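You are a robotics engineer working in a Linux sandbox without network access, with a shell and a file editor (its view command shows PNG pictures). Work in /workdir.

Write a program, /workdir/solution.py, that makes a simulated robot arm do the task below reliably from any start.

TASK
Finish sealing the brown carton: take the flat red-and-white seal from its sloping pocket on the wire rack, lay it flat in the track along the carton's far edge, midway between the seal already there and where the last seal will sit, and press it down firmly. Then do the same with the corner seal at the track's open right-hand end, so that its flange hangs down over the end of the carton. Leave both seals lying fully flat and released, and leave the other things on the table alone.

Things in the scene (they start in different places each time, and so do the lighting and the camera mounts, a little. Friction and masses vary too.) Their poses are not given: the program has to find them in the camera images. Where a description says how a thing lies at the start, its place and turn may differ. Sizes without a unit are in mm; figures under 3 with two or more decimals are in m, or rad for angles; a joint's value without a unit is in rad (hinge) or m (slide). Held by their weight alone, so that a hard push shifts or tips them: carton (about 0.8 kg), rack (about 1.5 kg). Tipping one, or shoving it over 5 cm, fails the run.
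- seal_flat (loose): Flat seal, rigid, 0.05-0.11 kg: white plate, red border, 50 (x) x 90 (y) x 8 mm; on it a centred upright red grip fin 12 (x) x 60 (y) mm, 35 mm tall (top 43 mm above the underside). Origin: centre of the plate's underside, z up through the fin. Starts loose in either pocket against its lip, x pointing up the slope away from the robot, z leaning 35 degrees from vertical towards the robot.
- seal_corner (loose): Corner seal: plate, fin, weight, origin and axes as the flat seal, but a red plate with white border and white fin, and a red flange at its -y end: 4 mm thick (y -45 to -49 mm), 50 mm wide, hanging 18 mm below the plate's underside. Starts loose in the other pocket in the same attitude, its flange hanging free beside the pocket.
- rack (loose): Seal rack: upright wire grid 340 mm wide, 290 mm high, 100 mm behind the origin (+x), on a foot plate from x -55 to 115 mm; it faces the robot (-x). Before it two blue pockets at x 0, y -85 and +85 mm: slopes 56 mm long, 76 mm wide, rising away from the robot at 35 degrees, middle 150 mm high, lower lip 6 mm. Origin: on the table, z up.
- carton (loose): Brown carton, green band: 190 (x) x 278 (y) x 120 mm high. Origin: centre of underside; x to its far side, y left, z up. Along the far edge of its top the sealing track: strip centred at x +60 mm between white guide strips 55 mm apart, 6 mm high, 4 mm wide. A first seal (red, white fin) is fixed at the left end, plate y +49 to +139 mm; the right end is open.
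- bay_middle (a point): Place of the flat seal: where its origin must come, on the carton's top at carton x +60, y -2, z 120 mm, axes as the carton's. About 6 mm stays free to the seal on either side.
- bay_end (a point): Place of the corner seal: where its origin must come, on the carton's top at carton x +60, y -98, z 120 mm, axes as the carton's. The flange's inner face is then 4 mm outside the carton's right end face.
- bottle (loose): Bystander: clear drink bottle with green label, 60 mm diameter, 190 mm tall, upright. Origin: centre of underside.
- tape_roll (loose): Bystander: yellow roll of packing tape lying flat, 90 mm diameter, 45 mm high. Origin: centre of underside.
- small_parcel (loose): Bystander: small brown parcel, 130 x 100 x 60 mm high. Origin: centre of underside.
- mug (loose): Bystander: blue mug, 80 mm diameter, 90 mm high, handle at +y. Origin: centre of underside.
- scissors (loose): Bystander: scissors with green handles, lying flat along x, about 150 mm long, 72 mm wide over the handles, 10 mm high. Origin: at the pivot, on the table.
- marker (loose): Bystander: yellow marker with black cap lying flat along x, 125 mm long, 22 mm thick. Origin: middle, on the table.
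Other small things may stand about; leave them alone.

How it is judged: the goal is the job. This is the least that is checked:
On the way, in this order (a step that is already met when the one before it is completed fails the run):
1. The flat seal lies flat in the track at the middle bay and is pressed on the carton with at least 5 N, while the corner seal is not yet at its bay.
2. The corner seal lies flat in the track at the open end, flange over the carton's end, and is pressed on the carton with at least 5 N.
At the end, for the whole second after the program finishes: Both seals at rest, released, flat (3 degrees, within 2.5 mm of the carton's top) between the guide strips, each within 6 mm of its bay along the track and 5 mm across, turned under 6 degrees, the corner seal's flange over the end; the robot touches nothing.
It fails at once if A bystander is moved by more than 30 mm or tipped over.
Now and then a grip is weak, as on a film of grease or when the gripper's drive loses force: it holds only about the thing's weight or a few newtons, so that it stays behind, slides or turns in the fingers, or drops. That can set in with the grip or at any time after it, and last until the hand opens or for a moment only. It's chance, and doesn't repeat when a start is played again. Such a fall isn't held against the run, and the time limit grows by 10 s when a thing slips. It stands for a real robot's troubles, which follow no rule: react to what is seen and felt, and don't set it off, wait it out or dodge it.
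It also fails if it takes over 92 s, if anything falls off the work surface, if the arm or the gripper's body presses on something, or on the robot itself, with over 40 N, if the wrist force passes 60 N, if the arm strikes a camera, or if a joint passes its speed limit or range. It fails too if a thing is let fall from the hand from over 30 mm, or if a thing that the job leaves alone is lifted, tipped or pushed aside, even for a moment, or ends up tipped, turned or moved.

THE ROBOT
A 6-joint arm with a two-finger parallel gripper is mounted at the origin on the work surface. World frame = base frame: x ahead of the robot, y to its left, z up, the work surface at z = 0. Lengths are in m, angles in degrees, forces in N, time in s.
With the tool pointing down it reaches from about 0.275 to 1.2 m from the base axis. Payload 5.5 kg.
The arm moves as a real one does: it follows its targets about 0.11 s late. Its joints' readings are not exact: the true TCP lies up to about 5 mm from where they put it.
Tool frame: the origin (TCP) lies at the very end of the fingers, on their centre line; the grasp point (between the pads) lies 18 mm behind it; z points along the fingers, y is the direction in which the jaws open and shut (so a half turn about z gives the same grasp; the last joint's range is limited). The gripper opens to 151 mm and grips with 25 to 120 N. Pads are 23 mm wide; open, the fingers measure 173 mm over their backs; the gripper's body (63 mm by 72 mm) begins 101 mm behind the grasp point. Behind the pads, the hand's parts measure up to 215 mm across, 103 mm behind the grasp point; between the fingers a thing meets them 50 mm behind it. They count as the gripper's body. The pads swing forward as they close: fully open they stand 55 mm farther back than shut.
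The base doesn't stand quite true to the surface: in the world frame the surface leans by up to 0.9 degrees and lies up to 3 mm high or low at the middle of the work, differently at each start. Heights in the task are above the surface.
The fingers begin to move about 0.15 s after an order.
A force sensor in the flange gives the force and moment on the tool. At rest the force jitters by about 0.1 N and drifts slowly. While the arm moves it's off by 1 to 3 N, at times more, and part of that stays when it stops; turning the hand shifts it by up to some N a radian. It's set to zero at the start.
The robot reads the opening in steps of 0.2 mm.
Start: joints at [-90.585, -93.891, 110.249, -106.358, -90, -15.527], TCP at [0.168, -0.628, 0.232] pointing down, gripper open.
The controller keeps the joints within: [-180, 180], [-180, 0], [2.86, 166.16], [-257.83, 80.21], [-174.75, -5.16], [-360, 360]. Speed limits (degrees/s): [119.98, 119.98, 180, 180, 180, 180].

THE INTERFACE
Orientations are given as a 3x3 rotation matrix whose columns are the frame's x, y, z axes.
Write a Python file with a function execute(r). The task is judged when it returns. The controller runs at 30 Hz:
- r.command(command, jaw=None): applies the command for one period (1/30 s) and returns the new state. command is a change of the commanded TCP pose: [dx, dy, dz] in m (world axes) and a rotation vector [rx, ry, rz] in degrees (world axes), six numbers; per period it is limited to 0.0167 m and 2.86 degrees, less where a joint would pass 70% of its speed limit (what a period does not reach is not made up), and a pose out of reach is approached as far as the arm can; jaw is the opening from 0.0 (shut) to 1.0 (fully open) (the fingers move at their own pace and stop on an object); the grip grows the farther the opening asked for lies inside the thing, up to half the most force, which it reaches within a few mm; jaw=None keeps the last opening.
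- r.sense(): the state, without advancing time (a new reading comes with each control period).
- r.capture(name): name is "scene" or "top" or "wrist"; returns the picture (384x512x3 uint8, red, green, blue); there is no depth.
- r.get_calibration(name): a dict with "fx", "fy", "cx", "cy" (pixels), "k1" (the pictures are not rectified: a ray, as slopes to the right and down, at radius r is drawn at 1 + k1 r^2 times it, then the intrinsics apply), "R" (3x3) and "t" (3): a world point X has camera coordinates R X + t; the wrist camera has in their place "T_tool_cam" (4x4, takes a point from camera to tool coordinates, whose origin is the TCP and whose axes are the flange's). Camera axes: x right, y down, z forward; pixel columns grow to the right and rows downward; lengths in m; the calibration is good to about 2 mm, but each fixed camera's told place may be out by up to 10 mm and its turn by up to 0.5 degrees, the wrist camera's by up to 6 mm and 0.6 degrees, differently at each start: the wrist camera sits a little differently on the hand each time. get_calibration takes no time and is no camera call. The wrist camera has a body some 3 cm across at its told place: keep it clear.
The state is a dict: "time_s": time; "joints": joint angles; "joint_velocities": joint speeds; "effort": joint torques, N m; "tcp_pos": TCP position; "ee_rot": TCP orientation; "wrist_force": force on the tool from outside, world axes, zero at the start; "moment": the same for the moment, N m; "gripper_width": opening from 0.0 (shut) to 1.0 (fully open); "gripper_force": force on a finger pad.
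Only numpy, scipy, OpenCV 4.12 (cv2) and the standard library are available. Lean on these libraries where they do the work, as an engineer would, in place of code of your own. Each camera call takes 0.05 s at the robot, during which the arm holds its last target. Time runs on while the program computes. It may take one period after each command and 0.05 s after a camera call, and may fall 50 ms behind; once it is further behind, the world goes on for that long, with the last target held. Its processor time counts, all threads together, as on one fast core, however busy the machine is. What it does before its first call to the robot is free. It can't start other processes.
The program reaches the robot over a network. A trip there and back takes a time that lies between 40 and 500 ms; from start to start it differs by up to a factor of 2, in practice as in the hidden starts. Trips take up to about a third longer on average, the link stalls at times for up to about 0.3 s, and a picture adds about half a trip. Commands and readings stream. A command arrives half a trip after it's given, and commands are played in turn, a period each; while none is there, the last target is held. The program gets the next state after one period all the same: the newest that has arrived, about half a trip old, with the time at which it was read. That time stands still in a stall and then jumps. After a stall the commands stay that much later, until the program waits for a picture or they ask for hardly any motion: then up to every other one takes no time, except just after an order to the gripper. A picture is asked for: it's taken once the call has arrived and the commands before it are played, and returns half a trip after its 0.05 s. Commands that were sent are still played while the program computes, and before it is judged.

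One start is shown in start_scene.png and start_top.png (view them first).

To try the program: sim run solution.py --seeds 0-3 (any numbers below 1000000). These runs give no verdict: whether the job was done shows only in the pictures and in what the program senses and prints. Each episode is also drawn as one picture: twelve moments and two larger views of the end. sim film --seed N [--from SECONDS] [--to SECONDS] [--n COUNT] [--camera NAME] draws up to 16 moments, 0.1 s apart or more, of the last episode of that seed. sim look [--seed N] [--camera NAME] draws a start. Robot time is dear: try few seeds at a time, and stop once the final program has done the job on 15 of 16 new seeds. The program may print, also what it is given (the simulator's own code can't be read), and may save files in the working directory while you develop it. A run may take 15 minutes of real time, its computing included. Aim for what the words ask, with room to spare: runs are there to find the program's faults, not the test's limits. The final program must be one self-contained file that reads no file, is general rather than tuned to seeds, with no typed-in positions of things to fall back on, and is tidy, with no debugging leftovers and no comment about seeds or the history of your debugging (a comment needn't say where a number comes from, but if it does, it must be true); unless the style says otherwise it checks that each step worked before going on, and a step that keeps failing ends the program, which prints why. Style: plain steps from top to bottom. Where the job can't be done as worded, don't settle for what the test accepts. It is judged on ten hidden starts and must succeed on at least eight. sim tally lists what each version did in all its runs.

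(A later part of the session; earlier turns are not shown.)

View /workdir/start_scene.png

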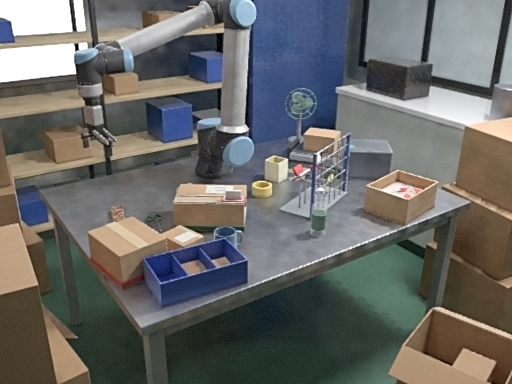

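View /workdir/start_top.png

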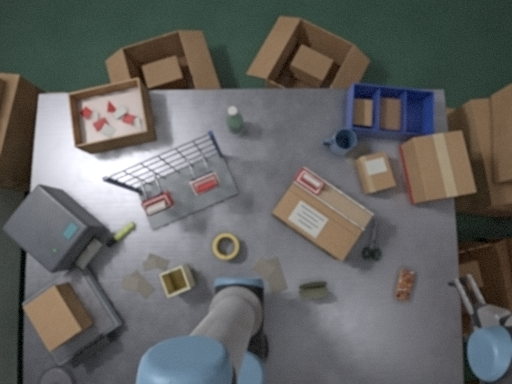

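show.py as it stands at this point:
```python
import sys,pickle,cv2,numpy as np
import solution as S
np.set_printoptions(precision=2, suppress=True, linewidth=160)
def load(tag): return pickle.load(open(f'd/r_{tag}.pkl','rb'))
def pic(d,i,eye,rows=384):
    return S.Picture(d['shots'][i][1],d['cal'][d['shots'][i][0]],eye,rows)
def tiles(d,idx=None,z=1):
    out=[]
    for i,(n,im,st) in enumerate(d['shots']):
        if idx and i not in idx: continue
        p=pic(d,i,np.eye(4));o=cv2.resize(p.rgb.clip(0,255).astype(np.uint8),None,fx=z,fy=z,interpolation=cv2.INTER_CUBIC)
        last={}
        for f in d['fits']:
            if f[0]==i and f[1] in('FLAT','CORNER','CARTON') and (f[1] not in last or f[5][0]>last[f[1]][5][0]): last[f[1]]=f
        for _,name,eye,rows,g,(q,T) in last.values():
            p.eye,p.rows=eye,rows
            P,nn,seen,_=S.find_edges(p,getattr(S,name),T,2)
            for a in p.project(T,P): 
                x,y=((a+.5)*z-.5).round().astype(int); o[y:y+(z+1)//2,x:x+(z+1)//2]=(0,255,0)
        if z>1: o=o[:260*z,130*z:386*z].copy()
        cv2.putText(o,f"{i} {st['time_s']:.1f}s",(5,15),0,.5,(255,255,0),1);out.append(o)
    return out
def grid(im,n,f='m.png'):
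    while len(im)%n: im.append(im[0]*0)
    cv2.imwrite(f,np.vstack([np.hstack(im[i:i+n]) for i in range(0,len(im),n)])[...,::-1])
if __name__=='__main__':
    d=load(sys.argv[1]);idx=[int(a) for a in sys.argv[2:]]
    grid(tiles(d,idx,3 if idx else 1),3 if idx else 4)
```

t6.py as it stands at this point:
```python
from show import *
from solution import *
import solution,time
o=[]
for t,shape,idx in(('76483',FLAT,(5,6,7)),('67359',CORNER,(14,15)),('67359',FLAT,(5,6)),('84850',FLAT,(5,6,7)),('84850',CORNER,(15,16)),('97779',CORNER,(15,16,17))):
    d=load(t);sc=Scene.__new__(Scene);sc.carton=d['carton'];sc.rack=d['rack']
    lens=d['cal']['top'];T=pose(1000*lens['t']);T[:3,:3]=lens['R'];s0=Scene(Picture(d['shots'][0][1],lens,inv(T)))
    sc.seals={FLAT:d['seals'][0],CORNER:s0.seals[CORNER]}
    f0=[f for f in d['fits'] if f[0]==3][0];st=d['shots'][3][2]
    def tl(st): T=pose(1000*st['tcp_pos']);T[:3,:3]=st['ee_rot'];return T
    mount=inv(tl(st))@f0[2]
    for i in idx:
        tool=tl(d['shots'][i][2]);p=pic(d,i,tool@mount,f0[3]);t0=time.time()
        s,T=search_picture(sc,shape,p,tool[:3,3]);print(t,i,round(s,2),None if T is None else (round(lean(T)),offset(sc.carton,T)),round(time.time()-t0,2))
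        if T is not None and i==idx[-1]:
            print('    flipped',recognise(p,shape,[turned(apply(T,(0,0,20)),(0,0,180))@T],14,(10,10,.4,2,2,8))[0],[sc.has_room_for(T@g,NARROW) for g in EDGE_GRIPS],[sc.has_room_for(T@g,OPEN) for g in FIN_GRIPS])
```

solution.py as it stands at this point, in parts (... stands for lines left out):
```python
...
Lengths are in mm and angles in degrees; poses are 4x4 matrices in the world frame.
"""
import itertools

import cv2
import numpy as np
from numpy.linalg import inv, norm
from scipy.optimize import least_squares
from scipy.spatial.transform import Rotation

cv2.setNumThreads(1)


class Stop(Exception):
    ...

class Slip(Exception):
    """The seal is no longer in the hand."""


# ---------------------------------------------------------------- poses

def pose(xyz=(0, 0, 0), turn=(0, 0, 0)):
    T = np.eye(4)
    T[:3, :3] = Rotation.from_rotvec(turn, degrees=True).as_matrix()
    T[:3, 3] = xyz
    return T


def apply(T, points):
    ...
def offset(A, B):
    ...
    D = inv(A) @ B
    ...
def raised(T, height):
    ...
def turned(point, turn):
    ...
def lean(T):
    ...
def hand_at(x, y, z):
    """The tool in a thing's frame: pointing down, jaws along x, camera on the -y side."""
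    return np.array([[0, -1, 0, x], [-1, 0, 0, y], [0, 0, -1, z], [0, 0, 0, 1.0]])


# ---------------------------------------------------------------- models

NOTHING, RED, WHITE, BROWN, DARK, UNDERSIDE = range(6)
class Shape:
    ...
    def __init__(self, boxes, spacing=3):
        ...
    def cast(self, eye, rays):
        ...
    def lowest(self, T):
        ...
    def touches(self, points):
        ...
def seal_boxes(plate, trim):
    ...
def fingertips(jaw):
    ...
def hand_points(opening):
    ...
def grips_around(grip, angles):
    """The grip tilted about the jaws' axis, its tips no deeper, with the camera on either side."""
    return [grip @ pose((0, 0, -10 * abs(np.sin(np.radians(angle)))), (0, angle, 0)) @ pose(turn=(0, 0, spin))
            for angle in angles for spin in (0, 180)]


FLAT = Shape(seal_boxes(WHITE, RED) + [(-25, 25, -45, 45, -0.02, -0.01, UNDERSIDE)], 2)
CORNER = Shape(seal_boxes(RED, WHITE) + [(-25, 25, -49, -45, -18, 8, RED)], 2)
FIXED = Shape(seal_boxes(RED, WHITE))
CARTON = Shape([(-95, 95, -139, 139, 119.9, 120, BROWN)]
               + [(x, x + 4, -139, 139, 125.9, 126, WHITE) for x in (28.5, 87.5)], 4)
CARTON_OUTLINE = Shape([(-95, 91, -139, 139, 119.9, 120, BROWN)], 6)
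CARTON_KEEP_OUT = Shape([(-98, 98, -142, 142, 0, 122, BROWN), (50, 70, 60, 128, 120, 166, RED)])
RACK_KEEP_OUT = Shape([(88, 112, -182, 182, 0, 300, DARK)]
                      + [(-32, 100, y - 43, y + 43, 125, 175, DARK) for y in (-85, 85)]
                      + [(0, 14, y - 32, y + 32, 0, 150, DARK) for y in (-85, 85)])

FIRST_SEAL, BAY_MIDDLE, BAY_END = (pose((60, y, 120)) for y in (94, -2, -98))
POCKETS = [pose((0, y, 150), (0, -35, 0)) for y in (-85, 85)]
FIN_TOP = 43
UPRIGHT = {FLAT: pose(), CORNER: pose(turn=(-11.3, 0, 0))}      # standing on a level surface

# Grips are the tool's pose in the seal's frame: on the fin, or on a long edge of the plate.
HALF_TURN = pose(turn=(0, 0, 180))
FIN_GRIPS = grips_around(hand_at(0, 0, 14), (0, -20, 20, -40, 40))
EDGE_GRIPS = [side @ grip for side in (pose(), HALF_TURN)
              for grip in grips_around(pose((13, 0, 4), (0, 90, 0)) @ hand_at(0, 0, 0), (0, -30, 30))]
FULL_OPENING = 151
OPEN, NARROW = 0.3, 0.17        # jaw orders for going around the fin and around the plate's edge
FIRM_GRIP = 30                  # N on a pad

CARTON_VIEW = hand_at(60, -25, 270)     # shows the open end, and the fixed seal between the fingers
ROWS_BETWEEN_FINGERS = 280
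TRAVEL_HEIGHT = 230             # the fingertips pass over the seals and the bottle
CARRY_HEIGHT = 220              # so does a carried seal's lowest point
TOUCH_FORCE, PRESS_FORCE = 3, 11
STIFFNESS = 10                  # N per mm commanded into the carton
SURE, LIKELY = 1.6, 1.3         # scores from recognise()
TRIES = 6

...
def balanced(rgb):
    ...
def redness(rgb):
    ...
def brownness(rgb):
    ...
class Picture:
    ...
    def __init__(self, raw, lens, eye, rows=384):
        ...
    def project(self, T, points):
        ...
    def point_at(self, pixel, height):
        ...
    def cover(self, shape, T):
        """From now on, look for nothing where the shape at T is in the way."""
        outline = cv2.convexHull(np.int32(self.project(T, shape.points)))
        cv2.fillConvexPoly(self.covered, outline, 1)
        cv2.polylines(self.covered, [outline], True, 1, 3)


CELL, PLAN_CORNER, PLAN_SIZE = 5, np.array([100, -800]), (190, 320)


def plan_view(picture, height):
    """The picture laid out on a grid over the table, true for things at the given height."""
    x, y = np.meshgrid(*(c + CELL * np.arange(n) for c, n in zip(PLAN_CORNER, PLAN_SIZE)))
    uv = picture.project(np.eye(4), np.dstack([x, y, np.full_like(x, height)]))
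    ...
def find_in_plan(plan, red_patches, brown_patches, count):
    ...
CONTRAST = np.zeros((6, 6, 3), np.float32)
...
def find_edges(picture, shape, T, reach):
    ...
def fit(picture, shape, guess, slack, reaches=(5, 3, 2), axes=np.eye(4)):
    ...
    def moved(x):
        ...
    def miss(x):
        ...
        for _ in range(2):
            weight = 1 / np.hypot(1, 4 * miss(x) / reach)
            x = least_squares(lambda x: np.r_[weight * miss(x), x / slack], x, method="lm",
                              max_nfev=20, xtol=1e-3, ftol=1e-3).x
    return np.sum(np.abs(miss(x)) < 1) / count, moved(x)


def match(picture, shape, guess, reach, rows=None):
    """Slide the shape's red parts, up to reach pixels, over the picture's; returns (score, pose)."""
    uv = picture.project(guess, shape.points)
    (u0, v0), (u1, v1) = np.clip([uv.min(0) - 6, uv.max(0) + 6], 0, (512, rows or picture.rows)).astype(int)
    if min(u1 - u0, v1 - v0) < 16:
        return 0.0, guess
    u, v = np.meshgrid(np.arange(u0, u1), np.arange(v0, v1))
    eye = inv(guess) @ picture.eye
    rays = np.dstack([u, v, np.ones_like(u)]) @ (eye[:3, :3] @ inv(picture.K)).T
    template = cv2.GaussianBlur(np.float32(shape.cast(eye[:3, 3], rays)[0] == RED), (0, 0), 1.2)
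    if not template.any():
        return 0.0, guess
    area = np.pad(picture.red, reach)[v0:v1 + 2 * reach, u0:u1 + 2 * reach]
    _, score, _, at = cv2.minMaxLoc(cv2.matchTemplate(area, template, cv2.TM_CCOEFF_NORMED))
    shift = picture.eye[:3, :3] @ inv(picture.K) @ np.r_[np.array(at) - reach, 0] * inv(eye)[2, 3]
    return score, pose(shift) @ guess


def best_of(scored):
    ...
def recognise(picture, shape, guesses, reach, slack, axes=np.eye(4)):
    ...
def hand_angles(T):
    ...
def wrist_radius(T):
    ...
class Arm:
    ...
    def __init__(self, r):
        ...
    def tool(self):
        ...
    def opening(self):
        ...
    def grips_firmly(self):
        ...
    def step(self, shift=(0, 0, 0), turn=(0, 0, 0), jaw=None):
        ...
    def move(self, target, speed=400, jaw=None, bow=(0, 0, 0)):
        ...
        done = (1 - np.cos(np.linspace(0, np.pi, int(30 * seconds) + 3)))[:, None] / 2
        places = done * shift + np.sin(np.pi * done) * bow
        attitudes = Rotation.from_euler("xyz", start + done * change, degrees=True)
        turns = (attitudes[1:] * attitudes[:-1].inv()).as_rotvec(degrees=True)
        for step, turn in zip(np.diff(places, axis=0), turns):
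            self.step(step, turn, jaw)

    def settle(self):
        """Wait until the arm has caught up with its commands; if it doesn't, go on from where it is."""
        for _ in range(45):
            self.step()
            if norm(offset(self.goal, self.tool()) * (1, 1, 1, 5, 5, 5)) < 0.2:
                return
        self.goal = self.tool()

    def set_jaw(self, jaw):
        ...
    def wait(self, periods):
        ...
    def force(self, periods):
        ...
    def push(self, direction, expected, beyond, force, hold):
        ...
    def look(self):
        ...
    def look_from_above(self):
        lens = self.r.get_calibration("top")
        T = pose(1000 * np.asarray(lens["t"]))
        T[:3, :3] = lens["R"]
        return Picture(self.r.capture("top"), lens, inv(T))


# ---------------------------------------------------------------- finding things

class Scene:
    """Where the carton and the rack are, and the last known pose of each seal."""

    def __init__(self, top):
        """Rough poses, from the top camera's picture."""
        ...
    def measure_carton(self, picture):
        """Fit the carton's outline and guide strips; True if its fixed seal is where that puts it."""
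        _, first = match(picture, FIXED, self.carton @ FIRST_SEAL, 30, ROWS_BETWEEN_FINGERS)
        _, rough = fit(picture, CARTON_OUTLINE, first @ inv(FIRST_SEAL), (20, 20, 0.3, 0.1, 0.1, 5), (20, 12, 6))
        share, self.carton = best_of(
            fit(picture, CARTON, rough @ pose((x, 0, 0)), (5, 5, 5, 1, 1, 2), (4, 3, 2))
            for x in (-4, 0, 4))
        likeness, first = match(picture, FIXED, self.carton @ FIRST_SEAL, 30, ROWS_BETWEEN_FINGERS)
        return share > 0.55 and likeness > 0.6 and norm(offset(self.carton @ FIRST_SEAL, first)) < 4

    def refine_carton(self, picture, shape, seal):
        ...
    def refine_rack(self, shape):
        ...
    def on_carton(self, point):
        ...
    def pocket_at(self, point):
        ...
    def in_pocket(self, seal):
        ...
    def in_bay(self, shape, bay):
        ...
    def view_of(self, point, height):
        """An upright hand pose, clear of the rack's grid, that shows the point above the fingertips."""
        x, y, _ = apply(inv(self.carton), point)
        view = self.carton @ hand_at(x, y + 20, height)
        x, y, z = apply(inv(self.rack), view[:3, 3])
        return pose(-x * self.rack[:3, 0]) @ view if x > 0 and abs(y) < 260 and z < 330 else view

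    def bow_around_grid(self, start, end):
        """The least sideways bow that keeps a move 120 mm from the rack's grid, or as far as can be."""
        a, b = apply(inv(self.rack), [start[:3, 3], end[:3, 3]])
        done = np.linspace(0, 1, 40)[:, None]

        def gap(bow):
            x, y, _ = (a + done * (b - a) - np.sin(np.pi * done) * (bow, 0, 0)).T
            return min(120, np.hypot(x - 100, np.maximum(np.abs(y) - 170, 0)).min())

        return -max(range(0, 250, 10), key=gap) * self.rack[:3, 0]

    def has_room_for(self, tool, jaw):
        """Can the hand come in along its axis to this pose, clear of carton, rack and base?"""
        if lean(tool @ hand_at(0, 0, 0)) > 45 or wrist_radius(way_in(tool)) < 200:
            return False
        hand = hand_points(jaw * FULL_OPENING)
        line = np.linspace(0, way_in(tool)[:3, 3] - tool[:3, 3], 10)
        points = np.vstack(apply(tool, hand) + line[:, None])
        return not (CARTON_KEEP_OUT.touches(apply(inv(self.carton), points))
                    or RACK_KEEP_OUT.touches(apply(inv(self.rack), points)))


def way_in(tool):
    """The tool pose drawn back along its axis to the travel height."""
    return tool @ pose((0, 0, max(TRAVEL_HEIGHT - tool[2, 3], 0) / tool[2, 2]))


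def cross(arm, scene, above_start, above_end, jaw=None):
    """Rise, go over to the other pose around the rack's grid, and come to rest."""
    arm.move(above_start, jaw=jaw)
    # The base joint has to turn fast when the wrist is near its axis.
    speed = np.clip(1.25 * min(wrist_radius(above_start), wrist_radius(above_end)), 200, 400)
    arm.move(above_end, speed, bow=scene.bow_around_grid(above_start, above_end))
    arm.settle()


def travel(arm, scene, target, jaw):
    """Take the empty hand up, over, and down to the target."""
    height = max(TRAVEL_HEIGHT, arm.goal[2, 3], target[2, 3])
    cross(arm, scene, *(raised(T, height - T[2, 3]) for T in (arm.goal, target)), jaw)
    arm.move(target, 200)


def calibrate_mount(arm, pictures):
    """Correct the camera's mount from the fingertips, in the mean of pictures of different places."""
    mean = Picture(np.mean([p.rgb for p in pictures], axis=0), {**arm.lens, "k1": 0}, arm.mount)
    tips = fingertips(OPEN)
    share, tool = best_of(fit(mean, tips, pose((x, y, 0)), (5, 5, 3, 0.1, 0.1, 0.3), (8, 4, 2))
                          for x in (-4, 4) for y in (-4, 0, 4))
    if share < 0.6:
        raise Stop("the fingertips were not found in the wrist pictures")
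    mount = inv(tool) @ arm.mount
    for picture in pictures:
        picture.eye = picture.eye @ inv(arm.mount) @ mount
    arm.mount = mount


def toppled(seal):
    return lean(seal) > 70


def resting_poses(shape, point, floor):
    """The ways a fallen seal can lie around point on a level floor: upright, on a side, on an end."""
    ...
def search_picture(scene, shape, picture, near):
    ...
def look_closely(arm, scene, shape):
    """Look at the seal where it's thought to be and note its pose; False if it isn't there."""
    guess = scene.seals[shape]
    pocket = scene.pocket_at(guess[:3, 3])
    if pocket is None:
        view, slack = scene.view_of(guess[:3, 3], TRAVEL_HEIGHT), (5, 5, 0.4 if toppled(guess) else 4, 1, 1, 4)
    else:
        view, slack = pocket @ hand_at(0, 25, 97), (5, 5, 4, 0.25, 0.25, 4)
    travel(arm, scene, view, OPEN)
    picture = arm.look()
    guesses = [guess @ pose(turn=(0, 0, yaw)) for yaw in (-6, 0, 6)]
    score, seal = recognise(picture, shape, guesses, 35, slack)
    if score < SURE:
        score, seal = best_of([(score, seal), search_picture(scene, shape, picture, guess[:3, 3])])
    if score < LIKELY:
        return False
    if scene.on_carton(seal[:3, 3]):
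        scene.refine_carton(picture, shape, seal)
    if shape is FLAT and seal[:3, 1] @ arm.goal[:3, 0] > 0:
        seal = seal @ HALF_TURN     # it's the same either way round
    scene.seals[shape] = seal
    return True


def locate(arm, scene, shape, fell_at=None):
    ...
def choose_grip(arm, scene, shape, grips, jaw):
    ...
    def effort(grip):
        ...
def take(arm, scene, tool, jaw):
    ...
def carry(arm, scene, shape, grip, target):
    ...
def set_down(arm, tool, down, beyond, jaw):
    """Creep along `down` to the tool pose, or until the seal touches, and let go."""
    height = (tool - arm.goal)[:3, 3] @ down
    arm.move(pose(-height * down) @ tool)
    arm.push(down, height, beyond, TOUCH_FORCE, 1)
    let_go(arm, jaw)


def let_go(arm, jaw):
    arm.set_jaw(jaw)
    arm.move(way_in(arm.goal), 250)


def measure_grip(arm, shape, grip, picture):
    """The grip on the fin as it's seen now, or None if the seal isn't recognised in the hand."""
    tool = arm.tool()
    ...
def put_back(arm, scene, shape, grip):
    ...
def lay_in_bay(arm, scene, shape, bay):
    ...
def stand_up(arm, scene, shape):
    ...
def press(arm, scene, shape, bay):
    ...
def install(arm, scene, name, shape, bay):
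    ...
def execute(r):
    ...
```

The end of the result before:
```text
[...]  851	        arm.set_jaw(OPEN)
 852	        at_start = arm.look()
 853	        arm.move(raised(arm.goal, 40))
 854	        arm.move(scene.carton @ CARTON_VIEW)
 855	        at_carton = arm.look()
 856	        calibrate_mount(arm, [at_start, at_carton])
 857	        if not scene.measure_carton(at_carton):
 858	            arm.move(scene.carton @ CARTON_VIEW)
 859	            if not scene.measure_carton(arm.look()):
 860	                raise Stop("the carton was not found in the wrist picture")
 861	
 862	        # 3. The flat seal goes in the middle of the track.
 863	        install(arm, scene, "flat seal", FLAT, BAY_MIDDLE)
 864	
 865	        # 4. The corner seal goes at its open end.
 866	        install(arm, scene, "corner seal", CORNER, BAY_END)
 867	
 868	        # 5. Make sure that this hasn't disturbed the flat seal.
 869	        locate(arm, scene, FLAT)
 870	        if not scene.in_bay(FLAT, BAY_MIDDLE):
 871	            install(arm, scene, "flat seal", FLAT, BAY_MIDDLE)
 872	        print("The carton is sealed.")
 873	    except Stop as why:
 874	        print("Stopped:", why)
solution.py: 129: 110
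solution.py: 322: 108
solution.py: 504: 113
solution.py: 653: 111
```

```bash
cd /workdir; python3 - <<'E'
s=open('solution.py').read()
def rep(a,b):
    global s
    assert a in s,a
    s=s.replace(a,b)
rep('''    return [grip @ pose((0, 0, -10 * abs(np.sin(np.radians(angle)))), (0, angle, 0)) @ pose(turn=(0, 0, spin))
            for angle in angles for spin in (0, 180)]
''','''    tilted = [grip @ pose((0, 0, -10 * abs(np.sin(np.radians(a)))), (0, a, 0)) for a in angles]
    return tilted + [T @ HALF_TURN for T in tilted]
''')
rep('''HALF_TURN = pose(turn=(0, 0, 180))
FIN''','FIN')
rep('''    return np.array([[0, -1, 0, x], [-1, 0, 0, y], [0, 0, -1, z], [0, 0, 0, 1.0]])

''','''    return np.array([[0, -1, 0, x], [-1, 0, 0, y], [0, 0, -1, z], [0, 0, 0, 1.0]])


HALF_TURN = pose(turn=(0, 0, 180))

''')
rep('''    (u0, v0), (u1, v1) = np.clip([uv.min(0) - 6, uv.max(0) + 6], 0, (512, rows or picture.rows)).astype(int)
''','''    size = 512, rows or picture.rows
    (u0, v0), (u1, v1) = np.clip([uv.min(0) - 6, uv.max(0) + 6], 0, size).astype(int)
''')
rep('''        _, rough = fit(picture, CARTON_OUTLINE, first @ inv(FIRST_SEAL), (20, 20, 0.3, 0.1, 0.1, 5), (20, 12, 6))
''','''        _, rough = fit(picture, CARTON_OUTLINE, first @ inv(FIRST_BAY),
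                       (20, 20, 0.3, 0.1, 0.1, 5), (20, 12, 6))
''')
s=s.replace("FIRST_SEAL","FIRST_BAY").replace("FIXED","FIRST").replace("its fixed seal","its first seal").replace("the fixed seal","the first seal")
rep('''        view, slack = scene.view_of(guess[:3, 3], TRAVEL_HEIGHT), (5, 5, 0.4 if toppled(guess) else 4, 1, 1, 4)
    else:
        view, slack = pocket @ hand_at(0, 25, 97), (5, 5, 4, 0.25, 0.25, 4)
''','''        view = scene.view_of(guess[:3, 3], TRAVEL_HEIGHT)
        slack = 5, 5, 0.4 if toppled(guess) else 4, 1, 1, 4
    else:
        view = pocket @ hand_at(0, 25, 97)
        slack = 5, 5, 4, 0.25, 0.25, 4
''')
rep("# ---------------------------------------------------------------- finding things","# ---------------------------------------------------------------- the scene, and getting about in it")
rep("def calibrate_mount(","# ---------------------------------------------------------------- finding the seals\n\ndef calibrate_mount(")
i=s.index("def calibrate_mount(");j=s.index("def toppled(");cm=s[i:j];s=s[:i]+s[j:]
rep("# ---------------------------------------------------------------- the scene, and",cm+"# ---------------------------------------------------------------- the scene, and")
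rep("CELL, PLAN_CORNER, PLAN_SIZE =","# The grid over the table in which the top picture is searched.\nCELL, PLAN_CORNER, PLAN_SIZE =")
rep('''    def has_room_for(''','''    def has_room_for(''')
rep('''def let_go(arm, jaw):
''','''def let_go(arm, jaw):
    """Open the fingers, then draw them back."""
''')
rep('''def pose(xyz=(0, 0, 0), turn=(0, 0, 0)):
''','''def pose(xyz=(0, 0, 0), turn=(0, 0, 0)):
    """A pose from a place and a rotation vector."""
''')
rep("def match(picture, shape, guess, reach, rows=None):","def match(picture, shape, guess, reach, rows=None):")
open('solution.py','w').write(s)
w=open('wrap.py').read().replace("FIRST_SEAL","FIRST_BAY").replace("FIXED","FIRST");open('wrap.py','w').write(w)
E
rm head.py tail.py; python3 -c "import solution"; python3 -m pyflakes solution.py 2>/dev/null; (cat solution.py wrap.py inj.py; echo "SPAN=(0.45,0.99)") > dev.py; sim run dev.py --seeds 23-25
```

```text
seed 23: stopped at 7.02 s: the arm or the gripper's body pressed on something with over 40 N (arm upper on fan_c2) (7.02 s, 0.51 s of it while the program computed)
  peaks (forces smoothed over 0.04 s; joint_speed as a share of its limit): {'wrist_N': 3.28, 'joint_speed': 0.57}
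  printed:
      4.6 #2   carton True [ 8.3  3.1  5.6 -0.1 -1.4  0.2] [0.99, 1.0] fixed seal 0.90 [0. 0. 0.] end row 65
    log 76473
seed 24: ran (58.75 s, 1.1 s of it while the program computed)
  peaks (forces smoothed over 0.04 s; joint_speed as a share of its limit): {'wrist_N': 21.59, 'joint_speed': 0.62}
  printed:
      4.1 #2   carton True [ 20.5 -14.7  -2.    0.1  -1.1  -0.7] [0.87, 1.0] fixed seal 0.93 [-0.   1.3  0.5] end row 41
      7.2 #3   seen [-109.7  312.5   36.3    5.5  -34.    17.3] [0.86, 0.0] 1.83
     11.1 #4   held [ 0.4  0.1  0.5  0.  -0.   0. ] [0.8] 60N
    INJECT at 0.84, t=12.9
     13.6 #5   held [ -0.6 -31.  -21.7 -33.5   0.2   0.3] [0.59] 0N
    The flat seal slipped out of the fingers.
     15.9 #6   seen [ 2.1 -4.3 -2.2 -0.4  0.5  0.4] [0.89, 0.87] 1.85
     19.8 #7   held [-0.1  0.6  0.3 -0.5 -0.1 -0. ] [0.82] 60N
     21.4 #8   held [-0.1  0.5  0.2 -1.1 -0.1 -0. ] [0.89] 60N
     22.8 #9   held [-0.1  0.3  0.3 -1.5 -0.2 -0. ] [0.89] 60N
     28.6 #9   push 9.8 N, touch -0.0 mm late
     31.0 #10   seen [ 1.6 -0.2 -2.3 -0.5  0.7  0.3] [0.86, 0.9] 1.81
     35.2 #10   push 19.8 N, touch -0.8 mm late
     36.6 #11   seen [ 1.9 -0.4 -2.1 -0.8  0.9  0.4] [0.82, 0.91] 1.78
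    The flat seal lies in its bay, pressed with 20 N.
     39.5 #12   seen [-165.6  570.3   39.9    5.4  -33.9   17.4] [0.98, 0.0] 1.96
     43.3 #13   held [ 0.3  0.1 -1.6  0.6 -0.1  0.1] [0.91] 60N
    INJECT at 0.71, t=46.2
     46.9 #14   held None [0.54] 0N
    The corner seal slipped out of the fingers.
     49.5 #15   seen [ 2.1  0.6 -1.   1.7  0.6  0.2] [0.95, 0.88] 1.90
     53.9 #15   push 19.4 N, touch -0.1 mm late
     55.5 #16   seen [ 2.5  0.7 -1.   1.9  0.4  0.1] [0.94, 0.84] 1.89
    The corner seal lies in its bay, pressed with 19 N.
     57.1 #17   seen [ 1.9 -0.9 -1.6 -1.2  0.9  0.3] [0.85, 0.86] 1.75
    The carton is sealed.
    log 81483
seed 25: ran (64.08 s, 0.9 s of it while the program computed)
  peaks (forces smoothed over 0.04 s; joint_speed as a share of its limit): {'wrist_N': 22.47, 'joint_speed': 0.55}
  printed:
      4.1 #2   carton True [14.4 -1.   3.5 -0.6 -1.2  0.1] [0.99, 1.0] fixed seal 0.92 [0. 0. 0.] end row 62
      7.5 #3   seen [-145.9  301.6   31.1   14.   -32.8   41.2] [0.88, 0.0] 1.82
     11.4 #4   held [-0.4  0.6  0.8 -0.5 -0.1 -0. ] [0.86] 61N
    INJECT at 0.75, t=13.3
    The flat seal slipped out of the fingers.
     18.9 #6   seen [-5.1 15.8  2.7  2.5  3.1 10.1] [0.94, 1.0] 1.85
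     22.9 #7   held [-0.3  0.8 -1.  -0.3 -0.1 -0. ] [0.83] 60N
     24.7 #8   held [-0.2 -0.  -3.2 -4.4 -0.2 -0.1] [0.86] 60N
     26.1 #9   held [-0.2 -0.2 -2.8 -4.4 -0.3 -0.1] [0.86] 60N
     31.7 #9   push 8.9 N, touch -0.9 mm late
     34.1 #10   seen [ 1.7 -0.6 -3.5 -1.1  0.3  0. ] [0.96, 1.0] 1.91
     39.2 #10   push 20.9 N, touch 1.4 mm late
     40.6 #11   seen [ 2.2 -0.7 -3.6 -1.6  0.3 -0.2] [0.94, 1.0] 1.89
    The flat seal lies in its bay, pressed with 21 N.
     43.7 #12   seen [-262.6  522.    38.2   14.4  -32.4   41.6] [0.96, 0.0] 1.91
     47.6 #13   held [ 0.1  0.3 -2.2 -0.2  0.   0.1] [0.93] 60N
    INJECT at 0.96, t=50.7
     51.1 #14   held None [0.48] 0N
    The corner seal slipped out of the fingers.
     54.2 #15   seen [ 1.2 -1.9 -2.6  1.2  0.6 -0.3] [0.84, 0.98] 1.78
     59.4 #15   push 20.6 N, touch 1.7 mm late
     60.8 #16   seen [ 1.7 -2.1 -3.   1.2  0.6 -0.1] [0.86, 0.97] 1.80
    The corner seal lies in its bay, pressed with 21 N.
     62.5 #17   seen [ 2.2 -0.9 -3.6 -1.9  0.4 -0.2] [0.98, 0.95] 1.92
    The carton is sealed.
    log 54452
seed 23 drawn, picture: /workdir/pics/film_39_23.png
seed 24 drawn, picture: /workdir/pics/film_39_24.png
seed 25 drawn, picture: /workdir/pics/film_39_25.png
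3 run
```

```bash
cd /workdir; python3 - <<'E'
from show import *
from solution import *
import glob
d=load('76473');print(d['rack'][:2,3],hand_angles(d['rack']@hand_at(0,0,0)),[s[:3,3] for s in d['seals']])
for st,c,j in d['log'][-16::2]: print(round(st['time_s'],2),st['tcp_pos']*1000,st['joints'],st['effort'])
for f in glob.glob('d/r_*'):
    e=pickle.load(open(f,'rb'));q=np.array([s['joints'] for s,_,_ in e['log']]);print(f,q[q[:,1].argmin()],q[q[:,0].argmin()][:2])
o=[]
for t in('76473','81483','54452'):
    o.append(cv2.resize(load(t)['shots'][0][1][200:,:330],None,fx=2,fy=2))
grid(o,3)
E
```

View /workdir/pics/film_39_23.png

```text
[460. 190.] [ 0.  0. -8.] [array([444.78, 115.62, 149.47]), array([461.92, 283.86, 148.78])]
6.48 [337.53  -8.54 270.74] [ -37.66 -144.66  135.06  -93.84  -86.35   75.21] [ -5.81  38.36 -50.29  -4.98   0.53  -0.33]
6.55 [322.84   1.46 270.71] [ -39.26 -148.52  135.77  -91.58  -85.49   73.  ] [ -6.86  43.59 -49.74  -5.06   0.61  -0.41]
6.62 [310.22  11.24 270.75] [ -41.1  -152.25  136.29  -89.2   -84.49   70.57] [ -8.46  47.98 -48.87  -5.1    0.72  -0.52]
6.68 [299.74  20.78 270.64] [ -43.25 -155.83  136.64  -86.69  -83.32   67.87] [-11.74  51.   -48.24  -5.03   0.89  -0.77]
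6.75 [291.52  30.03 270.59] [ -45.83 -159.28  136.81  -84.    -81.94   64.76] [-22.97  51.13 -47.5   -4.36   1.22  -1.75]
6.82 [285.41  38.95 270.56] [ -49.39 -162.77  136.75  -80.75  -80.2    60.7 ] [-39.88  53.27 -47.13  -3.39   1.57  -3.1 ]
6.87 [282.7   45.41 270.54] [ -52.57 -165.31  136.55  -78.04  -78.74   57.2 ] [ 87.7   90.82 -40.59 -11.21  -1.63   8.5 ]
6.93 [282.15  53.45 270.47] [ -54.24 -167.56  136.53  -76.3   -77.55   55.19] [ 52.68  76.6  -41.4   -8.3   -0.35   3.89]
d/r_04699.pkl [ -21.06 -122.15  136.44 -123.69  -76.84   68.71] [-90.59 -94.02]
d/r_76483.pkl [  -5.29 -124.44  135.86 -122.16  -87.56   93.66] [-90.59 -94.08]
d/r_48699.pkl [ -38.63 -157.02  144.55  -93.05  -58.23   27.81] [-90.59 -94.39]
d/r_67359.pkl [ -26.26 -149.59  149.86 -122.91  -73.66   77.19] [-90.59 -94.33]
d/r_62561.pkl [ -13.23 -126.01  144.87 -142.33  -80.33   75.87] [-90.59 -93.98]
d/r_39772.pkl [ -24.34 -121.91  123.99  -98.31  -90.74   92.83] [-90.59 -94.08]
d/r_56057.pkl [ -20.41 -125.11  140.83 -131.78  -67.56   53.26] [-90.59 -94.25]
d/r_87000.pkl [ -16.47 -148.87  149.5  -123.9   -78.43   72.99] [-90.59 -94.12]
d/r_36648.pkl [ -22.34 -123.5   143.59 -141.5   -74.38   65.28] [-90.59 -94.21]
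d/r_97713.pkl [  -1.69 -137.58  148.12 -131.33  -69.4    56.56] [-90.59 -94.06]
d/r_84850.pkl [ -15.73 -130.81  139.89 -120.1   -74.48   65.  ] [-90.59 -94.04]
d/r_80070.pkl [   2.   -124.98  138.95 -132.81  -78.8    70.62] [-90.59 -93.94]
d/r_80849.pkl [ -39.38 -156.09  149.15 -111.97  -68.44   59.59] [-90.59 -94.19]
d/r_38282.pkl [  -8.49 -121.11  137.76 -131.12  -77.7    65.05] [-90.59 -94.17]
d/r_58472.pkl [  -5.   -131.28  141.46 -129.21  -70.34   58.79] [-90.59 -93.93]
d/r_18114.pkl [ -22.11 -125.75  137.43 -122.95  -72.64   57.77] [-90.59 -94.06]
d/r_88310.pkl [ -44.73 -146.56  147.61 -114.64  -63.03   43.82] [-90.59 -94.14]
d/r_81483.pkl [ -11.33 -131.42  136.67 -118.67  -93.54   97.81] [-90.59 -94.14]
d/r_40566.pkl [ -13.78 -124.07  143.88 -141.    -73.51   64.98] [-90.59 -94.14]
d/r_54452.pkl [ -19.93 -147.31  149.15 -123.19  -72.79   63.86] [-90.59 -94.12]
d/r_76473.pkl [ -54.29 -168.71  136.65  -75.84  -76.95   54.79] [-90.59 -94.21]
d/r_02961.pkl [ -40.64 -152.92  149.97 -112.85  -63.66   44.5 ] [-90.59 -94.41]
d/r_97779.pkl [ -10.72 -134.96  147.49 -136.08  -79.39   74.5 ] [-90.59 -93.95]
d/r_13070.pkl [ -12.33 -122.42  139.25 -139.33  -76.37   69.7 ] [-90.59 -94.04]
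```

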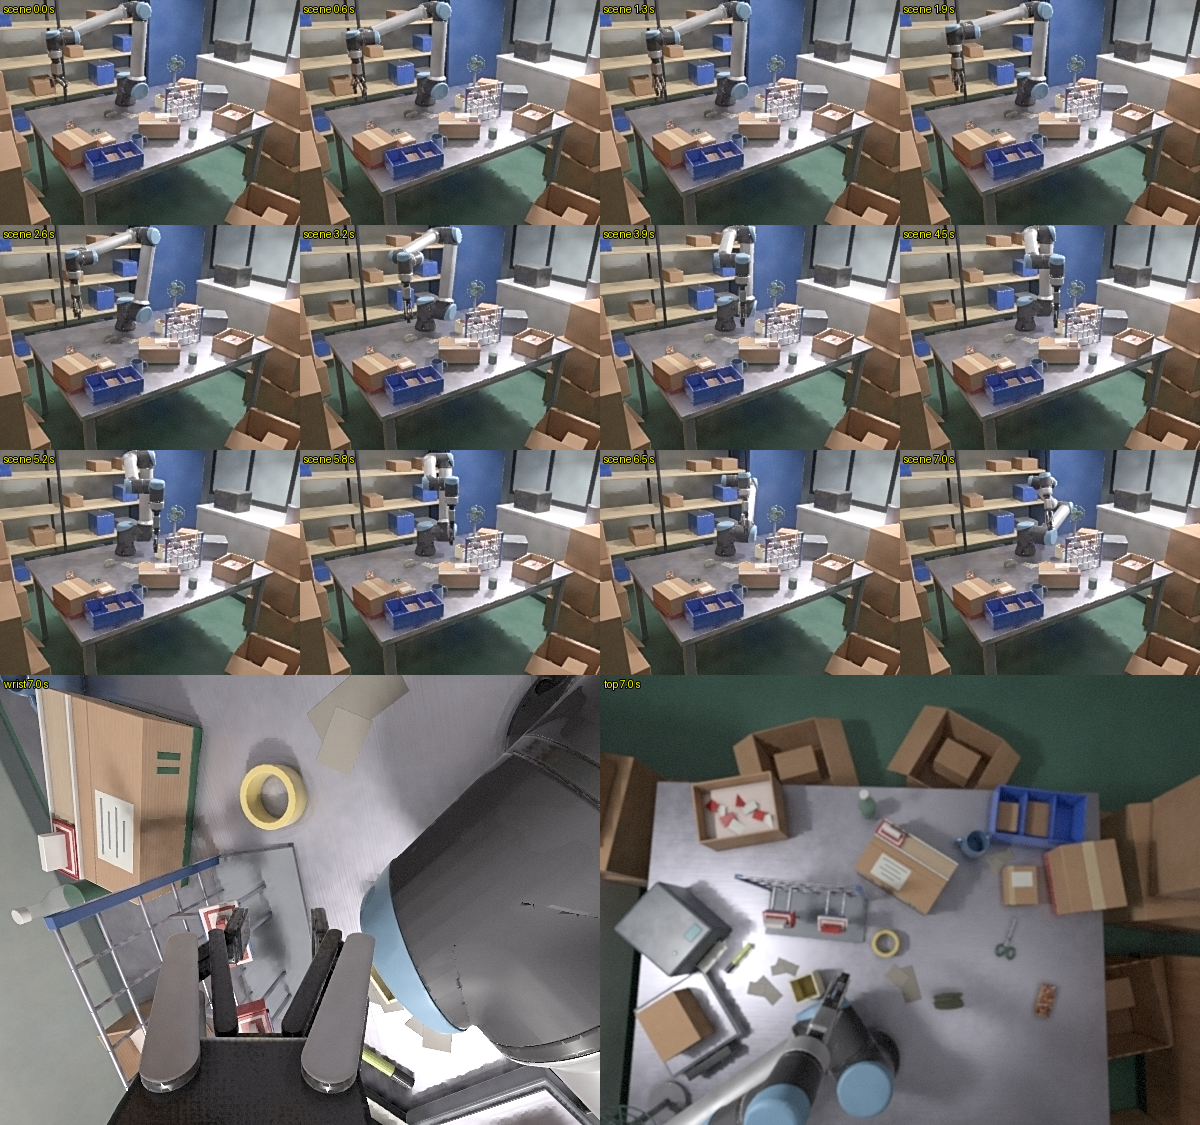

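```bash
cd /workdir; cat > kin.py <<'E'
from solution import *
D=[180.7,0,0,174,119.85,399.76];A=[0,-612.7,-571.55,0,0,0];AL=[90,0,0,90,-90,0]
def dh(q,i): return pose((0,0,D[i]),(0,0,q))@pose((A[i],0,0),(AL[i],0,0))
BASE=pose(turn=(0,0,180))
def ik(T):
    """joints 1..5 and the shoulder, elbow, wrist-1 points, elbow up"""
    w=apply(T,(0,0,-D[5]));r=norm(w[:2])
    if r<175: return None
    q1=np.arctan2(w[1],w[0])-np.arcsin(174/r);f=np.array([np.cos(q1),np.sin(q1),0]);l=np.array([-f[1],f[0],0])
    z5=np.cross(l,T[:3,2]);z5/=norm(z5);z5*=np.sign(z5@f)
    p=w-119.85*z5;x,z=p@f,p[2]-180.7;c=np.hypot(x,z)
    q3=np.pi-np.arccos((612.7**2+571.55**2-c*c)/(2*612.7*571.55));up=np.arctan2(z,x)+np.arccos((612.7**2+c*c-571.55**2)/(2*612.7*c))
    sh=np.array([0,0,180.7])+176*l;el=sh+612.7*(np.cos(up)*f+np.sin(up)*np.array([0,0,1]))
    return np.degrees([q1,-up,q3]),sh,el
def segdist(p,a,b):
    t=np.clip((p-a)@(b-a)/((b-a)@(b-a)),0,1);return norm(p-(a+t[...,None]*(b-a)),axis=-1)
E
python3 - <<'E'
from show import *
from kin import *
d=load('76473')
def tl(st): T=pose(1000*st['tcp_pos']);T[:3,:3]=st['ee_rot'];return T
for st,_,_ in d['log'][-60::12]: print(ik(tl(st))[0],st['joints'][:3])
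p0=pickle.load(open('d/p0.pkl','rb'))
def P(n):
    lens,im=p0[n];T=pose(1000*lens['t']);T[:3,:3]=lens['R'];return Picture(im,lens,inv(T))
sc=P('scene');cv2.imwrite('m.png',np.hstack([cv2.resize(sc.rgb[60:200,230:370],None,fx=5,fy=5),cv2.resize(P('top').rgb[244:384,0:140],None,fx=5,fy=5)])[...,::-1].clip(0,255).astype(np.uint8))
for t in(6.75,6.82):
    st=min(d['log'],key=lambda s:abs(s[0]['time_s']-t))[0];print(ik(tl(st)))
E
```

View /workdir/m.png

```text
[-27.81 -90.87 103.36] [-27.81 -90.82 103.38]
[-28.13 -95.01 107.51] [-28.13 -94.95 107.54]
[ -29.48 -107.94  118.44] [ -29.48 -107.88  118.47]
[ -33.01 -128.78  130.16] [ -33.01 -128.7   130.19]
[ -41.1  -152.32  136.25] [ -41.1  -152.25  136.29]
(array([ -45.83, -159.35,  136.78]), array([126.24, 122.63, 180.7 ]), array([-273.25,  533.89,  396.76]))
(array([ -49.39, -162.83,  136.72]), array([133.62, 114.55, 180.7 ]), array([-247.4 ,  558.99,  361.52]))
```

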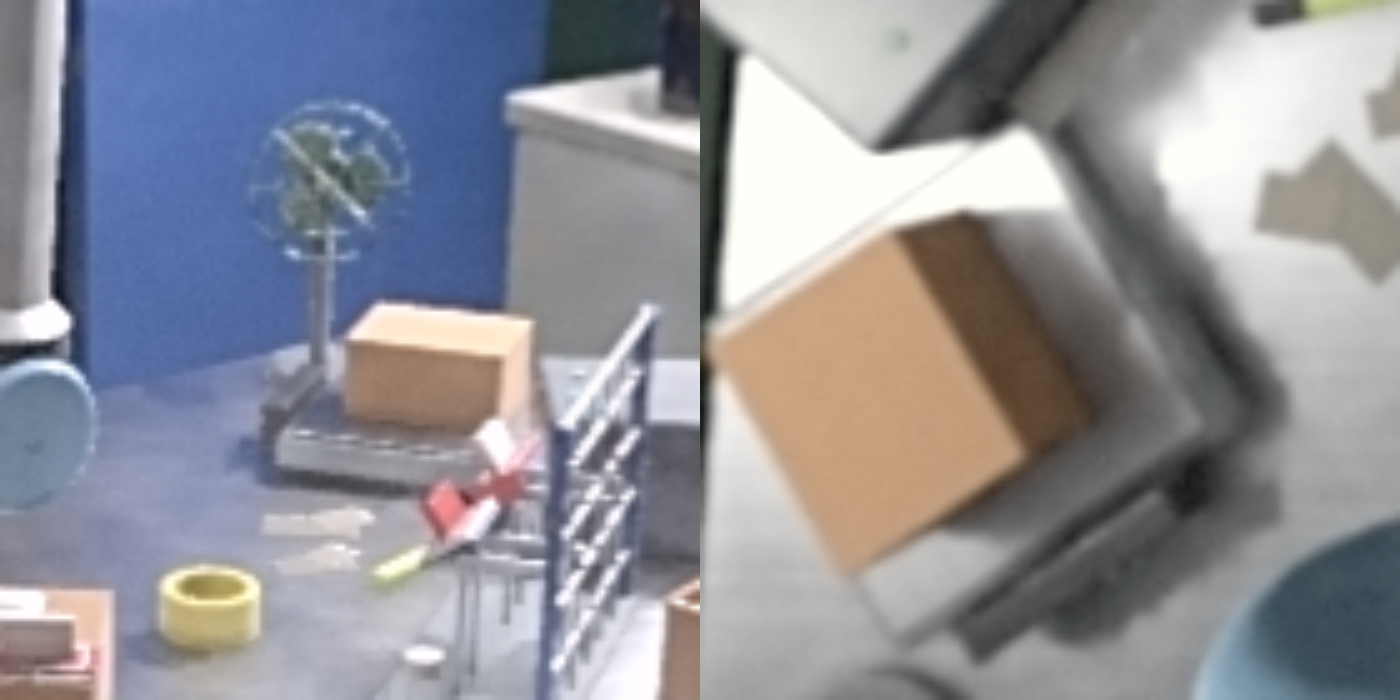

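```bash
cd /workdir; cp solution.py s_bow.py; python3 - <<'E'
s=open('solution.py').read()
def rep(a,b):
    global s
    assert a in s,a
    s=s.replace(a,b)
def sub(a,b,new):
    global s
    i=s.index(a);j=s.index(b,i);s=s[:i]+new+s[j:]
sub("    def move(","    def settle(",'''    def move(self, target, speed=400, jaw=None, via=None):
        """Move with a smooth start and stop, straight or curving through the point `via`.

        speed is the peak, in mm/s. Yaw doesn't go the short way through 180 degrees, so the last
        joint never winds up.
        """
        points = np.array([p for p in (self.goal[:3, 3], via, target[:3, 3]) if p is not None])
        reached = np.r_[0, np.cumsum(norm(np.diff(points, axis=0), axis=1) + 1e-6)]
        length = reached[-1]
        start = hand_angles(self.goal)
        change = hand_angles(target) - start
        change[2] -= 360 * np.trunc(change[2] / 330)
        seconds = max(np.pi / 2 * length / speed, np.pi / 2 * norm(change) / 70, np.sqrt(length / 200))
        done = (1 - np.cos(np.linspace(0, np.pi, int(30 * seconds) + 3))) / 2
        places = PchipInterpolator(reached / length, points)(done)
        attitudes = Rotation.from_euler("xyz", start + done[:, None] * change, degrees=True)
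        turns = (attitudes[1:] * attitudes[:-1].inv()).as_rotvec(degrees=True)
        for shift, turn in zip(np.diff(places, axis=0), turns):
            self.step(shift, turn, jaw)

''')
rep("from scipy.optimize","from scipy.interpolate import PchipInterpolator\nfrom scipy.optimize")
sub("    def bow_around_grid(","    def has_room_for(",'''    def way_round_grid(self, start, end):
        """A point before the end of the rack's grid, if the straight way would come too near it."""
        x, y, z = apply(inv(self.rack), np.linspace(start[:3, 3], end[:3, 3], 40)).T
        gap = np.hypot(x - 100, np.maximum(np.abs(y) - 170, 0))
        nearest = gap.argmin()
        if z[nearest] > 330 or gap[nearest] > min(gap[0], gap[-1], 120) - 5:
            return None
        return apply(self.rack, (0, np.copysign(260, y[nearest]), z[nearest]))

''')
rep("bow=scene.bow_around_grid(above_start, above_end)","via=scene.way_round_grid(above_start, above_end)")
rep('''    """The tool pose drawn back along its axis to the travel height."""
    return tool @ pose((0, 0, max(TRAVEL_HEIGHT - tool[2, 3], 0) / tool[2, 2]))''','''    """The tool pose drawn back along its axis until the fingertips are above the pockets."""
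    return tool @ pose((0, 0, max(CLEAR_HEIGHT - tool[2, 3], 0) / tool[2, 2]))''')
rep("TRAVEL_HEIGHT = 230 ","CLEAR_HEIGHT = 198              # the fingertips are just above the seals in their pockets\nTRAVEL_HEIGHT = 230 ")
rep('''        view = pocket @ hand_at(0, 25, 97)
''','''        # Leaning less than the pocket keeps the wrist away from the base, and the elbow up.
        view = pocket @ pose(turn=(0, 9, 0)) @ hand_at(0, 25, 90)
''')
open('solution.py','w').write(s)
E
cat > t9.py <<'E'
import pickle,sys
from kin import *
np.set_printoptions(precision=0,suppress=True,linewidth=170)
p0=pickle.load(open('d/p0.pkl','rb'));lens,im=p0['scene'];T=pose(1000*lens['t']);T[:3,:3]=lens['R'];p=Picture(im,lens,inv(T))
foot=p.point_at((294,136),15);hs=np.arange(100,500);FAN=min((p.point_at((296,96),h) for h in hs),key=lambda q:norm((q-foot)[:2]));print('fan',foot,FAN)
print('at the collision',segdist(FAN,np.array([133.6,114.6,180.7]),np.array([-247.4,559,361.5])))
class Fake(Arm):
    def __init__(s,T): s.goal=T;s.path=[T]
    def step(s,shift=(0,0,0),turn=(0,0,0),jaw=None): s.goal=pose(shift)@turned(s.goal[:3,3],turn)@s.goal;s.path.append(s.goal)
    def settle(s): pass
rng=np.random.default_rng(0);res=[];H=hand_points(45)[::3]
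def pl(r,b,y): return pose((r*np.cos(np.radians(b)),r*np.sin(np.radians(b)),0),(0,0,y))
while len(res)<150:
    sc=Scene.__new__(Scene);rr,rb,ry=rng.choice([490,500,520,600,700]),rng.uniform(12,32),rng.uniform(-15,42)
    sc.rack=pl(rr,rb,ry);sc.carton=pl(rng.choice([430,560,680]),rng.uniform(-32,-10),rng.uniform(-48,-12))
    if Shape([(-55,115,-175,175,0,300,1)]).touches(apply(inv(sc.rack)@sc.carton,Shape([(-135,135,-180,180,0,120,1)],10).points)): continue
    a=Fake(sc.carton@CARTON_VIEW);grasp=[]
    for p,sh,bay in zip(POCKETS[::rng.choice([1,-1])],(FLAT,CORNER),(BAY_MIDDLE,BAY_END)):
        P=sc.rack@p@pose((-3,0,0));sc.seals={sh:P};travel(a,sc,P@pose(turn=(0,9,0))@hand_at(0,25,90),OPEN);g=FIN_GRIPS[0];travel(a,sc,way_in(P@g),OPEN);a.move(P@g,150);grasp.append(ik(a.goal)[0][1]);a.move(raised(P@g@pose((0,0,-22)),8),120)
        carry(a,sc,sh,g,sc.carton@bay);a.move(sc.view_of((sc.carton@bay)[:3,3],230))
    K=[ik(T) for T in a.path];q=np.array([k[0] for k in K]);gap=own=1e9
    for T,k in list(zip(a.path,K))[::2]:
        W=apply(T,H);x,y,z=apply(inv(sc.rack),W).T;gap=min(gap,np.sqrt((x-100)**2+np.maximum(abs(y)-175,0)**2+np.maximum(z-295,0)**2).min())
        own=min(own,segdist(W,k[1],k[2]).min(),segdist(W,np.array([0,0,180.]),k[1]*[1.3,1.3,1]).min())
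    acc=norm(np.diff([T[:3,3] for T in a.path],2,axis=0),axis=1).max()*900
    res.append((gap,min(segdist(FAN,k[1],k[2]) for k in K),own,q[:,1].min(),min(grasp),q[:,2].max(),np.abs(np.diff(q[:,0])).max()*30,acc,rr,rb,ry))
res=np.array(res);print('grid, fan, own, q2, q2 at grasp, q3, q1 speed, acc, rack r/bearing/yaw')
for c,sg in((0,1),(1,1),(2,1),(6,-1),(7,-1)): print(res[np.argsort(sg*res[:,c])[:4]],'\n')
E
python3 t9.py
```

```text
fan [-183.  714.   15.] [-181.  715.  259.]
at the collision 198.15236706687276
grid, fan, own, q2, q2 at grasp, q3, q1 speed, acc, rack r/bearing/yaw
[[  58.  446.  296. -143. -134.  155.   69.  864.  520.   25.   -2.]
 [  59.  454.  284. -145. -138.  155.   83.  818.  500.   30.   -2.]
 [  60.  557.  451. -111. -102.  141.   42.  818.  700.   15.   -6.]
 [  61.  378.  205. -154. -144.  155.   71.  818.  490.   14.   24.]] 

[[  71.  288.  202. -155. -145.  155.   72.  818.  490.   18.    6.]
 [  83.  315.  157. -157. -149.  153.   84.  818.  490.   20.   39.]
 [  69.  316.  202. -152. -143.  154.   70.  818.  490.   23.   19.]
 [  83.  321.  161. -157. -149.  153.   84.  818.  490.   19.   37.]] 

[[  83.  315.  157. -157. -149.  153.   84.  818.  490.   20.   39.]
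 [  83.  321.  161. -157. -149.  153.   84.  818.  490.   19.   37.]
 [  83.  350.  171. -154. -146.  153.   77.  818.  500.   20.   40.]
 [  83.  413.  196. -153. -144.  154.   72.  818.  500.   21.   35.]] 

[[  65.  344.  237. -152. -135.  155.   94.  818.  490.   32.   -9.]
 [  66.  445.  284. -142. -128.  153.   90.  818.  520.   28.  -14.]
 [  70.  380.  268. -147. -129.  153.   89.  818.  520.   25.  -14.]
 [  83.  315.  157. -157. -149.  153.   84.  818.  490.   20.   39.]] 

[[  68.  389.  243. -151. -142.  156.   70. 1261.  500.   19.   -2.]
 [  63.  431.  287. -144. -130.  154.   78. 1198.  520.   30.   -7.]
 [  72.  415.  239. -153. -144.  156.   72. 1139.  490.   25.    1.]
 [  63.  418.  283. -144. -130.  154.   80. 1084.  520.   29.   -7.]]
```

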